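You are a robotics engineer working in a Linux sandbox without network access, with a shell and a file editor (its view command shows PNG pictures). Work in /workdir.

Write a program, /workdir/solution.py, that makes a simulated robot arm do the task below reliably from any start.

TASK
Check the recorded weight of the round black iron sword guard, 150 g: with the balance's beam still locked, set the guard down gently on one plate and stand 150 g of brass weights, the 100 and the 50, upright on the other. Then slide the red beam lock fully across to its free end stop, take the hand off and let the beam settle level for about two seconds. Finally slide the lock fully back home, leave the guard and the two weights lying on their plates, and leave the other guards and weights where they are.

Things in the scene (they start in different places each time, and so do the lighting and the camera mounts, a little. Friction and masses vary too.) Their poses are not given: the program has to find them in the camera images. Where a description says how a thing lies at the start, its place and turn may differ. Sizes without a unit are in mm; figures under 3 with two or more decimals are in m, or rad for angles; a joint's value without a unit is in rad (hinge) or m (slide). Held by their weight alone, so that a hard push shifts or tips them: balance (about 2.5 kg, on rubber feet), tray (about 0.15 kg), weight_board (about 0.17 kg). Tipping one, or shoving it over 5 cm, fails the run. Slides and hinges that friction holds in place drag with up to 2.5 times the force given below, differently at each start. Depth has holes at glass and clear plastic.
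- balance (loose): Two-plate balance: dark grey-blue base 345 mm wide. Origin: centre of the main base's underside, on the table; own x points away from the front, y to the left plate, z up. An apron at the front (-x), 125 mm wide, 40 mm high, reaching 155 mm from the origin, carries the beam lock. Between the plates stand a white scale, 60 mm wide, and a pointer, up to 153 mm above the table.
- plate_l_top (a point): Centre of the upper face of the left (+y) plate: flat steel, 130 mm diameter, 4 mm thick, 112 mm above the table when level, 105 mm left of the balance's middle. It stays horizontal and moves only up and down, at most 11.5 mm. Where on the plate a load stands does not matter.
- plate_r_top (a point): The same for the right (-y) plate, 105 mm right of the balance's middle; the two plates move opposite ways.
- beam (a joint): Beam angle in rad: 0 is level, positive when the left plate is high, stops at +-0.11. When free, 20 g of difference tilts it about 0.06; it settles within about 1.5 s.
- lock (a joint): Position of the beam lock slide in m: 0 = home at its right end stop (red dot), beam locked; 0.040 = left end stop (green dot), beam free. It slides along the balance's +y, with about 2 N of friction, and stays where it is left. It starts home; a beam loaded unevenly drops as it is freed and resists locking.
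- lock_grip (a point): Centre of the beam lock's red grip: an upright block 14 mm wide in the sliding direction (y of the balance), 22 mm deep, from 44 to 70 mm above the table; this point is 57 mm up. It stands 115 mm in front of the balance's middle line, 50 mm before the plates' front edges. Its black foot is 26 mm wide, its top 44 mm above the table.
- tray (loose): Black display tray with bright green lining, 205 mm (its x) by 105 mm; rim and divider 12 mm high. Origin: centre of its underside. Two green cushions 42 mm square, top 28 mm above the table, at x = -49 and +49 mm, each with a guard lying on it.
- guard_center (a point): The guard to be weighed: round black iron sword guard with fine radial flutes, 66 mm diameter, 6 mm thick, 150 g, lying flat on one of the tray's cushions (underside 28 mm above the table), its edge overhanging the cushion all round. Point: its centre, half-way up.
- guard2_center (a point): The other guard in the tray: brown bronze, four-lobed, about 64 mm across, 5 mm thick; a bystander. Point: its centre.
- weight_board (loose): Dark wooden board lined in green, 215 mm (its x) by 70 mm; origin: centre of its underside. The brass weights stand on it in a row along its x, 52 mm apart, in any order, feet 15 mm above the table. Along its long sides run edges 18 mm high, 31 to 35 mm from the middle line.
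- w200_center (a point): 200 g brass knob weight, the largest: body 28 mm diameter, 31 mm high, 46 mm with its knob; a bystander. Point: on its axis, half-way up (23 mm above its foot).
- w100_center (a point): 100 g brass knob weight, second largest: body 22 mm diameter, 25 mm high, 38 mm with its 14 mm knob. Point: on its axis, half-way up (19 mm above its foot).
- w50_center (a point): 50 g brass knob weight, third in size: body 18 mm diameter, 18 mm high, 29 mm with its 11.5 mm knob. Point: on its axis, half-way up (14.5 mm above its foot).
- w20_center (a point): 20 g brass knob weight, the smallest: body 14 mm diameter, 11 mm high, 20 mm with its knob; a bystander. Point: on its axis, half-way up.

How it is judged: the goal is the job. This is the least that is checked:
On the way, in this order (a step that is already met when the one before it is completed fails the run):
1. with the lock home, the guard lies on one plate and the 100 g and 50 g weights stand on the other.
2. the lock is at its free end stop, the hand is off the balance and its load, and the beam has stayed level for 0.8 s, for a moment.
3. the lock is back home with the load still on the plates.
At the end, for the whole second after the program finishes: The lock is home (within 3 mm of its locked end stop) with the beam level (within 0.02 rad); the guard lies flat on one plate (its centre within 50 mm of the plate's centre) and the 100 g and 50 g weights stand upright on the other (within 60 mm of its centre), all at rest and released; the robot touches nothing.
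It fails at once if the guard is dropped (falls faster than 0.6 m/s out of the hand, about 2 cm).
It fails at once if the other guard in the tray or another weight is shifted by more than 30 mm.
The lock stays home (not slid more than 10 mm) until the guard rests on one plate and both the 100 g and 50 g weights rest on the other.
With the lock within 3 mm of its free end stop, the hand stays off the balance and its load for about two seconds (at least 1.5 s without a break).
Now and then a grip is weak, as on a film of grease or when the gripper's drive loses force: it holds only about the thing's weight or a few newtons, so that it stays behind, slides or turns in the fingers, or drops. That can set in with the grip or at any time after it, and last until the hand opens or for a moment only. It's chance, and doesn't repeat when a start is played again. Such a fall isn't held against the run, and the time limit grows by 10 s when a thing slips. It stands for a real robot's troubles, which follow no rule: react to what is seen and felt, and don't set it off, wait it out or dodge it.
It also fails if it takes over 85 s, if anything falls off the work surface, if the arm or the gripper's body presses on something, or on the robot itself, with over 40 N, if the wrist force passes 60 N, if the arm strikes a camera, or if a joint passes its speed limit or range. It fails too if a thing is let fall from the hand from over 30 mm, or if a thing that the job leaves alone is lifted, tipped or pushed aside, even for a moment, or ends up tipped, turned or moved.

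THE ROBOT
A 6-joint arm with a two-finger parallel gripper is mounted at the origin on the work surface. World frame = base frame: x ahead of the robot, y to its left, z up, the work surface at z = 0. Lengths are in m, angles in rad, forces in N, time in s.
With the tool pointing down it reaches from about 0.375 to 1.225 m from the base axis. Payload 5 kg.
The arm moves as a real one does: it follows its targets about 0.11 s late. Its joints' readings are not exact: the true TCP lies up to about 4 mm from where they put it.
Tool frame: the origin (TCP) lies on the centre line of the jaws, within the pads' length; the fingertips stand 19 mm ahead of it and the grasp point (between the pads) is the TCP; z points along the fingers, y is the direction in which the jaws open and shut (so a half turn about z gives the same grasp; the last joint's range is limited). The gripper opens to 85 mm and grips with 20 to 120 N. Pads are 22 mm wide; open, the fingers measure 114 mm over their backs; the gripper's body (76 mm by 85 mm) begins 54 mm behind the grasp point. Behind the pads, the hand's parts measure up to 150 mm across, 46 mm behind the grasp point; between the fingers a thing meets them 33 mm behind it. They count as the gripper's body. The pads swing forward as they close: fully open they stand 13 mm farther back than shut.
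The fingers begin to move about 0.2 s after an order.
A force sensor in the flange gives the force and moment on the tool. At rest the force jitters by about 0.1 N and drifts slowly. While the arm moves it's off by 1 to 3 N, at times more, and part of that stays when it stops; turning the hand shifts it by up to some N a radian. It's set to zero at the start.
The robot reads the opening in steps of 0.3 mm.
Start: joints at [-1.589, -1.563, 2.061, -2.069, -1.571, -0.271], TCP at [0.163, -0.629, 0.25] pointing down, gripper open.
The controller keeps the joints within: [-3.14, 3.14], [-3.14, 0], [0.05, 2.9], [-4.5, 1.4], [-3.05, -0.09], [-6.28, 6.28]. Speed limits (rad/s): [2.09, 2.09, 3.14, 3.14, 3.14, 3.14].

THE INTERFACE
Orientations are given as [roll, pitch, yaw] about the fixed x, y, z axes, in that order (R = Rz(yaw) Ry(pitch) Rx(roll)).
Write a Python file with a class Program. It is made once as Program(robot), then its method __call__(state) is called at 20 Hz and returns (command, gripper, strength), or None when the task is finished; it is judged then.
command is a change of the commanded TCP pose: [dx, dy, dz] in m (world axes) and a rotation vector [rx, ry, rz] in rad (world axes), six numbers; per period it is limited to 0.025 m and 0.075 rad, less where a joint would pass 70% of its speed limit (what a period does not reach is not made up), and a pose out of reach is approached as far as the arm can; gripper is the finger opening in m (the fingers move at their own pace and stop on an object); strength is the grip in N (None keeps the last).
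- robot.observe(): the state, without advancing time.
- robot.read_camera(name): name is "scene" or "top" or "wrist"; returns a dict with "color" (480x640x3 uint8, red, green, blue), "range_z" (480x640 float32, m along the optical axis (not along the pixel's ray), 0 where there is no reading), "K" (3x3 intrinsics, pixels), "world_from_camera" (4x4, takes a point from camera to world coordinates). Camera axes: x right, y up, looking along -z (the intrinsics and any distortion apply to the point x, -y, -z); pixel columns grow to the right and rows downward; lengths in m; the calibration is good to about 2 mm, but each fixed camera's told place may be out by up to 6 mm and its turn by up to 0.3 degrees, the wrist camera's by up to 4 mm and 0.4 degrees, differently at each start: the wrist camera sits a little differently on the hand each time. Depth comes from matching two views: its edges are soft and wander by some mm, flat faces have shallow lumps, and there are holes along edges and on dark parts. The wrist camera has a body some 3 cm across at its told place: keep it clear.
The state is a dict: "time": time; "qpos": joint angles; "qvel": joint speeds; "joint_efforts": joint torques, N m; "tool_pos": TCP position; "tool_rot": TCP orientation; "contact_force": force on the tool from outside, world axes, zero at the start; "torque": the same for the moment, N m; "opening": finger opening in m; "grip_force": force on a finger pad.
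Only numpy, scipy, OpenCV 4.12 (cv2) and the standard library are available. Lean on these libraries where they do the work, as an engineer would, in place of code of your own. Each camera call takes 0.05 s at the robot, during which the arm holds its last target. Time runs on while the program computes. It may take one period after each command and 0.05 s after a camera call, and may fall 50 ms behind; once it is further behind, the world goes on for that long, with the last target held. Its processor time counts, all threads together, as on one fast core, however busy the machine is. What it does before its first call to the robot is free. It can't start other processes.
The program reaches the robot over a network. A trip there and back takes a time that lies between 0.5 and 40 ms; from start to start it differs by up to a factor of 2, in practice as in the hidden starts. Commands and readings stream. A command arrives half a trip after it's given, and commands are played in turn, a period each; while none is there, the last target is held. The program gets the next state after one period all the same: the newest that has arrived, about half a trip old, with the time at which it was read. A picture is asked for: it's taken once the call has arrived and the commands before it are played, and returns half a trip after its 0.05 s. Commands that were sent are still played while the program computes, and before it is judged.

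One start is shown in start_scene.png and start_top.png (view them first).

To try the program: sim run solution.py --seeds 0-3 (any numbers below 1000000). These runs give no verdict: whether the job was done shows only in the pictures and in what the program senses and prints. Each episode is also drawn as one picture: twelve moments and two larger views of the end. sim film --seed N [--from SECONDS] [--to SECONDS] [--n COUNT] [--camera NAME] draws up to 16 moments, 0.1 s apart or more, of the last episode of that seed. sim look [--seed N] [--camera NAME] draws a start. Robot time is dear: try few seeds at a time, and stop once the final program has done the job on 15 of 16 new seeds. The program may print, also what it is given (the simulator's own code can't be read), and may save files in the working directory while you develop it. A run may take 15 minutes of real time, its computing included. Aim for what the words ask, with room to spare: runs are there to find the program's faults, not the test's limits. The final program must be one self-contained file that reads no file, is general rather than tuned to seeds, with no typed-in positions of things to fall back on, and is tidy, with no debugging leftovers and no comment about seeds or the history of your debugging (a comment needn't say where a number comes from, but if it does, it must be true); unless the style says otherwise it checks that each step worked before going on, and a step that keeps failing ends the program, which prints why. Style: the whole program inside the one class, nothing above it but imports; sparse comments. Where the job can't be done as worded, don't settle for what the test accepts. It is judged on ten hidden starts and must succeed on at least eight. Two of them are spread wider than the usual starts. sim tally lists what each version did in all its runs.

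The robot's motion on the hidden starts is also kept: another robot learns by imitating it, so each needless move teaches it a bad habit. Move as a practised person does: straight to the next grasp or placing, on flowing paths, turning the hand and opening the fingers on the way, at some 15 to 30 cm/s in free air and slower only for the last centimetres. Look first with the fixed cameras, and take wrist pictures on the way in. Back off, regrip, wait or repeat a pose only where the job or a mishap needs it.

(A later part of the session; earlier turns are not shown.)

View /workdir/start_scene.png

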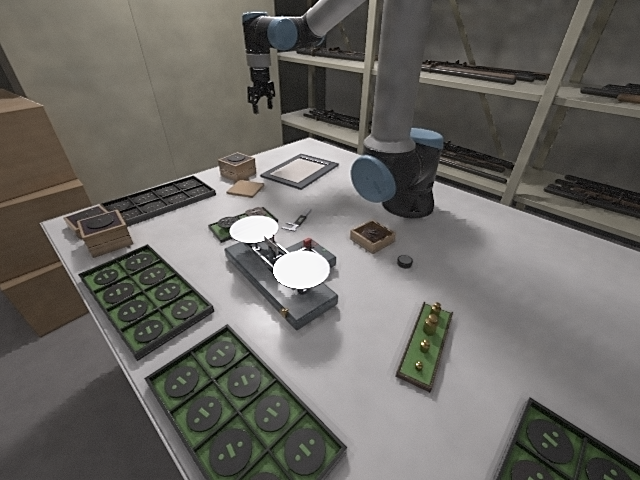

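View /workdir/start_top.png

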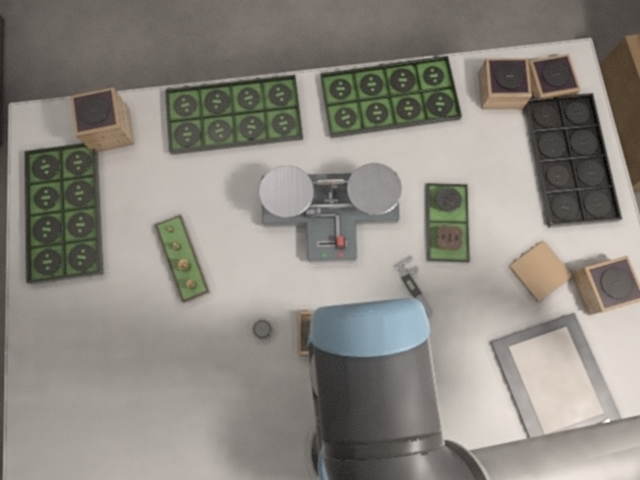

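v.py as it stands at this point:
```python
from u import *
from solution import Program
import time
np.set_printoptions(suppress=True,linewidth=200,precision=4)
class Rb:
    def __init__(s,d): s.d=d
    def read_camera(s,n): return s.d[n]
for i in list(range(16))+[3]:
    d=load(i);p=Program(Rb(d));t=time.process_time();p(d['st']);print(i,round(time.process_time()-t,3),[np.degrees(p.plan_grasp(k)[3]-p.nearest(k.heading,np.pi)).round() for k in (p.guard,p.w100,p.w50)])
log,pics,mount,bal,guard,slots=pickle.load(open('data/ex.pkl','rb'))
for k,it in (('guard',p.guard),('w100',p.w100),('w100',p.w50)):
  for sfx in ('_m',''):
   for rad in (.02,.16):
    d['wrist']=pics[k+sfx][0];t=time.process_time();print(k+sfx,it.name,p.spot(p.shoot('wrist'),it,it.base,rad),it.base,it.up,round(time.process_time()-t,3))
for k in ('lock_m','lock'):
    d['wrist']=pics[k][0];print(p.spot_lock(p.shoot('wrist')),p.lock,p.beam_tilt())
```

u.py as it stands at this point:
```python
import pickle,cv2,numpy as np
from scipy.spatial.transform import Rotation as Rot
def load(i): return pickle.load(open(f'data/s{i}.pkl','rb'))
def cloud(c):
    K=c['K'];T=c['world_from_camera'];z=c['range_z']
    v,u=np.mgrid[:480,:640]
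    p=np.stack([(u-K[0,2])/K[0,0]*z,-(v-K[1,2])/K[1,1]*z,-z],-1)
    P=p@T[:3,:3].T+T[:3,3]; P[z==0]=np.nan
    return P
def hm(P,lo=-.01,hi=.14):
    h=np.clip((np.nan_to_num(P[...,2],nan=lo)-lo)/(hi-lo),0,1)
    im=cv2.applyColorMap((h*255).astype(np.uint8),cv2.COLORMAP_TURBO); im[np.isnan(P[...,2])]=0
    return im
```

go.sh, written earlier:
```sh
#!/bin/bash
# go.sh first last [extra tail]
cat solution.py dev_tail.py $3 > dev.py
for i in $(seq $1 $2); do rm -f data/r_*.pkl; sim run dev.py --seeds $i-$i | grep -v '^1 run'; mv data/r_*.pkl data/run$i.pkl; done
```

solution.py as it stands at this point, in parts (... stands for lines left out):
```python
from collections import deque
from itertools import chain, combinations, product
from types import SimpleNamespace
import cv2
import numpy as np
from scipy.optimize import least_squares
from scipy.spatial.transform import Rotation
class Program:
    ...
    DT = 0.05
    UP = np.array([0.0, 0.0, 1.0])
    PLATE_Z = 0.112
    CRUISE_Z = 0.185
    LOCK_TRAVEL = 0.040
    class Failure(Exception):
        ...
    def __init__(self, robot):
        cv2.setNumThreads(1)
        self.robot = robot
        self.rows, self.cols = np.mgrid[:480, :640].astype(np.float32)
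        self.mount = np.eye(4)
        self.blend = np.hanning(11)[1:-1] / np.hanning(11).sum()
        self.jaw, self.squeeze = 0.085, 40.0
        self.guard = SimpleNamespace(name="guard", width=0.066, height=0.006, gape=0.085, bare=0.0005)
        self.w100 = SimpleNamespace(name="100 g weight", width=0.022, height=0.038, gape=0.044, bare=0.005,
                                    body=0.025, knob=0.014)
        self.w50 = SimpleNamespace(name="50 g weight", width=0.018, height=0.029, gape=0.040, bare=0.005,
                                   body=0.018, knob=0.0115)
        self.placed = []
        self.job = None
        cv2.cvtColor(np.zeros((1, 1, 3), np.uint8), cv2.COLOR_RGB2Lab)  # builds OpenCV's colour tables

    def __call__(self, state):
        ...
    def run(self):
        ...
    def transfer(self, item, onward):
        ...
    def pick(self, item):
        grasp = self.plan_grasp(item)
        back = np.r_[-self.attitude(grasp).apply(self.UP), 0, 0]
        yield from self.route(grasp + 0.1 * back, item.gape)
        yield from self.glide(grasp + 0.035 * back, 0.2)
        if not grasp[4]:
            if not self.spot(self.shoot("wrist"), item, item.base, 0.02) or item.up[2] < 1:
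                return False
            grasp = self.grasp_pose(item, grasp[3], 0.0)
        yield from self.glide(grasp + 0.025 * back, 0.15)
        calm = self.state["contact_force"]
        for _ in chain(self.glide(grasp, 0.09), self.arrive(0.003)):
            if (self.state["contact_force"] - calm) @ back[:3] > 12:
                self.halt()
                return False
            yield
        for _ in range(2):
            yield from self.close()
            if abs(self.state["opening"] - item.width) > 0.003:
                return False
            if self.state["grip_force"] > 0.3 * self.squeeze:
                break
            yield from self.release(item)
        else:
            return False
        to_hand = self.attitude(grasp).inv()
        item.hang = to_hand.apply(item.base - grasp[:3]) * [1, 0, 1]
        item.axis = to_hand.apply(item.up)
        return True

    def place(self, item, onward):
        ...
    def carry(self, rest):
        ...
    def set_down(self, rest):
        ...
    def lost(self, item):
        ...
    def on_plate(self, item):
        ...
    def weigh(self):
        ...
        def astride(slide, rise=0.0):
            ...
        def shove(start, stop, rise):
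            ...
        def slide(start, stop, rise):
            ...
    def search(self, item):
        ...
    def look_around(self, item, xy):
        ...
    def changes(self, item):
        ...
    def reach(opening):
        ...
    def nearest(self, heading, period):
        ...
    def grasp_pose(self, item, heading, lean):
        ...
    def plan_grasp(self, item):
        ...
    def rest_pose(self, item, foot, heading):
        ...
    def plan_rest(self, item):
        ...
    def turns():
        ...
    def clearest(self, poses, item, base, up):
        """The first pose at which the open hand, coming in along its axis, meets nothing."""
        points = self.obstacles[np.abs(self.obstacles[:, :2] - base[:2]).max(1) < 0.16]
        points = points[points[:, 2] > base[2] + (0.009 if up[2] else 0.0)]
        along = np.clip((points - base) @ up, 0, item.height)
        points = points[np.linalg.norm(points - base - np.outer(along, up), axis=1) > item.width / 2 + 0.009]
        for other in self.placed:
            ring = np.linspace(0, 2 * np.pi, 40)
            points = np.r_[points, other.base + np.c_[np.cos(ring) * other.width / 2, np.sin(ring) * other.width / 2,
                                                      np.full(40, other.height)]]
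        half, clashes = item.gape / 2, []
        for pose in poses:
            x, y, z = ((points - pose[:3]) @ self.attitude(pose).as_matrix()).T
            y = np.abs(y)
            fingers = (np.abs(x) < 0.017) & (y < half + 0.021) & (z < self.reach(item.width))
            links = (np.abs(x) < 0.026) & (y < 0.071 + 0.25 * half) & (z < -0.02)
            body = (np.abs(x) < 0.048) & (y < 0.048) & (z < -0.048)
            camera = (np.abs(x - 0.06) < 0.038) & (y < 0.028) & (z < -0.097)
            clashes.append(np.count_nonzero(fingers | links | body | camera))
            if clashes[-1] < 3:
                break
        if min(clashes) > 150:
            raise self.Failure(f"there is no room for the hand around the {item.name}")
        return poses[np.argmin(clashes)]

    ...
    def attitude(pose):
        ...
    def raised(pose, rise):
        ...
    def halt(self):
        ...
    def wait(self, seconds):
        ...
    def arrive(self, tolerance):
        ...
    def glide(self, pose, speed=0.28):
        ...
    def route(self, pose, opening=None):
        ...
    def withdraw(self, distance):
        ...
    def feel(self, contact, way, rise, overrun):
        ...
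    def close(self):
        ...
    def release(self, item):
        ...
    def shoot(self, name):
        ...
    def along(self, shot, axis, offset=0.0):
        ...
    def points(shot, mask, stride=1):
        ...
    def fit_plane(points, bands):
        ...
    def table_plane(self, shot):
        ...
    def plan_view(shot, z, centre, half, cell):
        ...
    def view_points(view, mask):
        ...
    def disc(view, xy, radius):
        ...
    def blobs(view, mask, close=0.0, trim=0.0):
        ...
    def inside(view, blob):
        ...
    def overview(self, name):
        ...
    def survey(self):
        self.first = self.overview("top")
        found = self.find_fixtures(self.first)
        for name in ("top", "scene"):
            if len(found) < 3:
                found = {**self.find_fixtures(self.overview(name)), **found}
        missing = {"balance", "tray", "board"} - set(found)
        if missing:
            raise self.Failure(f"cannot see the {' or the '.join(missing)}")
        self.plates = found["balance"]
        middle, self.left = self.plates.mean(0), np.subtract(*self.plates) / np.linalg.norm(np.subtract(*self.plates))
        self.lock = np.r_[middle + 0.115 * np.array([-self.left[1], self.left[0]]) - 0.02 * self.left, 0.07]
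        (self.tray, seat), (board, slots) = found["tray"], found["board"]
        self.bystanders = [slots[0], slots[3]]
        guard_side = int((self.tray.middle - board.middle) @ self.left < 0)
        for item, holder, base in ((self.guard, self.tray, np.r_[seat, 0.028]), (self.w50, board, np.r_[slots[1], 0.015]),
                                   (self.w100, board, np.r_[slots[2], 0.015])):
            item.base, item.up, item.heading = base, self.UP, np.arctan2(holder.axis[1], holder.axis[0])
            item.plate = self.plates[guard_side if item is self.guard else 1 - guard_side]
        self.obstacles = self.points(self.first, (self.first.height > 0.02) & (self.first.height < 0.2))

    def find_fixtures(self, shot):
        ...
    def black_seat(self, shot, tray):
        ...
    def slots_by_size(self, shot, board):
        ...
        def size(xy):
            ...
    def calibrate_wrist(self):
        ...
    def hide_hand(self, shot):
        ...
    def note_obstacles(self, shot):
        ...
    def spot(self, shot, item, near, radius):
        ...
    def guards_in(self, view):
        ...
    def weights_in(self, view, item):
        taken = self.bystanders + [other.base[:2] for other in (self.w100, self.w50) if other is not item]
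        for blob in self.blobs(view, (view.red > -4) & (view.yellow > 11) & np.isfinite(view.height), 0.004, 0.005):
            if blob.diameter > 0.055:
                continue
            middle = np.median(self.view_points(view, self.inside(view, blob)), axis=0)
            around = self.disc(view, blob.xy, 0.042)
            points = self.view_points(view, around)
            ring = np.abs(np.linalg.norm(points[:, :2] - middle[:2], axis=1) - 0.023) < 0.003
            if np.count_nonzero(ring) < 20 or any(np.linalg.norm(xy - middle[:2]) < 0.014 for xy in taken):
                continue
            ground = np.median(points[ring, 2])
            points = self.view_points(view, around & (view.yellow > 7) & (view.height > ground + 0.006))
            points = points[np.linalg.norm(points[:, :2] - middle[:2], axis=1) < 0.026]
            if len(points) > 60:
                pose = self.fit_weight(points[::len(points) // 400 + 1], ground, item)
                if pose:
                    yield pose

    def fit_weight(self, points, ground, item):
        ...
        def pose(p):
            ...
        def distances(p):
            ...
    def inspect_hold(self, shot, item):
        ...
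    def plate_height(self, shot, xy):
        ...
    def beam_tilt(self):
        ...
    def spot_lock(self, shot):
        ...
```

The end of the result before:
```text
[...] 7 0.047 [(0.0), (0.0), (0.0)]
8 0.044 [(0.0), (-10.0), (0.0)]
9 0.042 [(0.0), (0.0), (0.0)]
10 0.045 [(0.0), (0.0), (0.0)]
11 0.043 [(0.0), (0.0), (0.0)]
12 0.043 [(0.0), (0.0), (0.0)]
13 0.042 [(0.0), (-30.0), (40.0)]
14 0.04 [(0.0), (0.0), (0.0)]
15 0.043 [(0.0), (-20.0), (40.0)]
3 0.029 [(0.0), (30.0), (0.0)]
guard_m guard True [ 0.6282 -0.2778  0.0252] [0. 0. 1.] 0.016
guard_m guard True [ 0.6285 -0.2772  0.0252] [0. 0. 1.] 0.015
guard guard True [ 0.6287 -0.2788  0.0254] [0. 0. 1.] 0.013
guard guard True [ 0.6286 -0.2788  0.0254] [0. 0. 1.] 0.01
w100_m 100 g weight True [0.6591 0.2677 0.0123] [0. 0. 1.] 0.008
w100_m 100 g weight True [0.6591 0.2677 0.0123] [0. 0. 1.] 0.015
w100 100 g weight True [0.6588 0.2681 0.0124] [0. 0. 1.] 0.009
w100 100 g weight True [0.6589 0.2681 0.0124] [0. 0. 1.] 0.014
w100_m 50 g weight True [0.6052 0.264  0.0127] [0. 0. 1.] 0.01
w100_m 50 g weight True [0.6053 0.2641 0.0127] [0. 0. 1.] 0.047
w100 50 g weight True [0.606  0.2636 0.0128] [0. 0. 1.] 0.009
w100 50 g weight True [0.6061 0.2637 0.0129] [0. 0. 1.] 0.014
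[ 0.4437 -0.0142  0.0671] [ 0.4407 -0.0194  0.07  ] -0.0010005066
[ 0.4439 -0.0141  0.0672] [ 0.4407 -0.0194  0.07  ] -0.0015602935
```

```bash
cd /workdir; python3 - <<'E'
s=open('solution.py').read()
def rep(a,b):
    global s
    assert s.count(a)==1,a
    s=s.replace(a,b)
rep("""        self.obstacles = self.points(self.first, (self.first.height > 0.02) & (self.first.height < 0.2))
""","""        points = self.points(self.first, (self.first.height > 0.02) & (self.first.height < 0.2))
        for item in self.items:
            points = points[np.linalg.norm(points[:, :2] - item.base[:2], axis=1) > item.width / 2 + 0.02]
        self.obstacles = points
""")
rep("        self.placed = []\n","        self.items = self.guard, self.w100, self.w50\n        self.placed = []\n")
a=s.index("        points = self.obstacles[np.abs(");b=s.index("        half, clashes")
s=s[:a]+'''        ring = np.c_[np.cos(np.arange(40)) / 2, np.sin(np.arange(40)) / 2, np.zeros(40)]
        rims = [other.base + other.width * ring + other.height * self.UP for other in self.items if other is not item]
        points = np.vstack([self.obstacles[np.abs(self.obstacles[:, :2] - base[:2]).max(1) < 0.16], *rims])
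        points = points[points[:, 2] > base[2] + (0.009 if up[2] else 0.0)]
        along = np.clip((points - base) @ up, 0, item.height)
        points = points[np.linalg.norm(points - base - np.outer(along, up), axis=1) > item.width / 2 + 0.009]
'''+s[b:]
rep('''item, item.base, 0.02) or item.up''','''item, item.base, 0.028) or item.up''')
rep(''' < 20 or any(np.linalg.norm(xy - middle[:2]) < 0.014 for xy in taken):''',''' < 20:''')
rep('''                if pose:
''','''                # A small weight standing is about as high as a larger one lying.
                if pose and (pose[1][2] or all(np.linalg.norm(xy - middle[:2]) > 0.014 for xy in taken)):
''')
open('solution.py','w').write(s)
E
python3 v.py | sed 's/np.float64//g' | head -16; ./go.sh 3 3
```

```text
0 0.042 [(0.0), (0.0), (-20.0)]
1 0.039 [(0.0), (0.0), (0.0)]
2 0.037 [(0.0), (0.0), (0.0)]
3 0.039 [(0.0), (0.0), (0.0)]
4 0.039 [(0.0), (0.0), (0.0)]
5 0.037 [(0.0), (0.0), (0.0)]
6 0.038 [(0.0), (0.0), (0.0)]
7 0.04 [(0.0), (0.0), (0.0)]
8 0.042 [(0.0), (0.0), (0.0)]
9 0.05 [(0.0), (0.0), (0.0)]
10 0.054 [(0.0), (0.0), (0.0)]
11 0.05 [(0.0), (0.0), (0.0)]
12 0.055 [(0.0), (0.0), (0.0)]
13 0.053 [(0.0), (0.0), (-50.0)]
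14 0.051 [(0.0), (0.0), (0.0)]
15 0.037 [(0.0), (0.0), (0.0)]
seed 3: ran (30.05 s)
  peaks (forces smoothed over 0.04 s; joint_speed as a share of its limit): {'wrist_N': 15.6, 'joint_speed': 0.42}
  printed:
    2.61 spot 2 guard True [ 0.6284 -0.2789  0.0252]  d [1.2 9.7]
    4.05 clearest guard 3 [ 0.5585 -0.1011  0.125  -0.3091 -0.    ]
    5.65 hold True [ 0.  -0.   0.6] [ 0.  0. -1.] 0.063104 44
    6.69 feel gap -0.3 F 0.3
    7.69 spot 4 guard True [ 0.5583 -0.1016  0.1078]  d [-0.2 -0.5]
    9.39 spot 5 100 g weight True [0.6589 0.2681 0.0124]  d [-0.4  3.6]
    12.38 hold True [0. 0. 0.] [ 0.  0. -1.] 0.0204 39
    13.47 feel gap -1.0 F 0.5
    14.43 spot 7 100 g weight True [0.5274 0.1038 0.1114]  d [ 0.  -0.1]
    15.43 spot 8 50 g weight True [0.6056 0.2634 0.0126]  d [-2.   4.6]
    16.82 clearest 50 g weight 8 [ 0.577   0.1094  0.1363  0.8088 -0.    ]
    18.38 hold True [0. 0. 0.] [ 0.  0. -1.] 0.016048 39
    19.42 feel gap -0.3 F 0.6
    20.37 spot 10 50 g weight True [0.5773 0.1099 0.1092]  d [0.2 0.5]
    21.61 lock 7.1 [ 2.1  7.2 -3.1]
    23.41 feel gap 0.2 F 8.5
    24.21 lock 40.7 [-0.  40.7  0.3]
    27.73 feel gap 0.4 F 15.6
    28.63 lock -0.6 [ 0.7 -0.6  0.3]
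    The guard balances 150 g (beam within 0.008 rad of level); the lock is home.
seed 3 drawn, picture: /workdir/pics/film_18_3.png
```

View /workdir/pics/film_18_3.png

```bash
cd /workdir; cat > pl.py <<'E'
import sys
from u import *
np.set_printoptions(suppress=True,linewidth=200,precision=4)
log,pics=pickle.load(open(f'data/run{sys.argv[1]}.pkl','rb'))
t0,t1=(float(sys.argv[2]),float(sys.argv[3])) if len(sys.argv)>2 else (0,log[-1,0])
L=log[(log[:,0]>=t0)&(log[:,0]<=t1)];t=L[:,0]
W=1800;rows=[]
sp=np.r_[0,np.linalg.norm(np.diff(L[:,6:9],axis=0),axis=1)/np.maximum(np.diff(t),1e-3)]
for name,ys,lo,hi in (('z',[L[:,8]],0,.26),('speed',[sp],0,.4),('F',[L[:,9],L[:,10],L[:,11]],-16,16),('open/grip',[L[:,12]*1000,L[:,13]],0,90),('yaw',[L[:,4],L[:,5]],-2,2)):
    im=np.full((200,W,3),255,np.uint8)
    for k in range(int(t0),int(t1)+1):
        x=int((k-t0)/(t1-t0)*W);cv2.line(im,(x,0),(x,200),(225,)*3);cv2.putText(im,str(k),(x,195),0,.4,(0,0,0))
    for k in range(4): im[k*50]=200 if k else 0
    for y,c in zip(ys,((0,0,255),(0,160,0),(255,0,0))):
        cv2.polylines(im,[np.c_[(t-t0)/(t1-t0)*W,200-(y-lo)/(hi-lo)*200].astype(np.int32)],False,c)
    cv2.putText(im,f'{name} {lo}..{hi}',(5,15),0,.5,(0,0,0));rows.append(im)
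cv2.imwrite('pics/a.png',np.vstack(rows))
ims=[cv2.putText(cv2.resize(c['color'][...,::-1],(480,360)),'%d %.1f'%(i,tt),(5,25),0,.8,(0,0,255),2) for i,(n,tt,c) in enumerate(pics) if t0<=tt<=t1]
while len(ims)%4: ims.append(ims[0]*0)
if ims: cv2.imwrite('pics/b.png',np.vstack([np.hstack(ims[i:i+4]) for i in range(0,len(ims),4)]))
E
python3 pl.py 3
```

View /workdir/pics/a.png

View /workdir/pics/b.png

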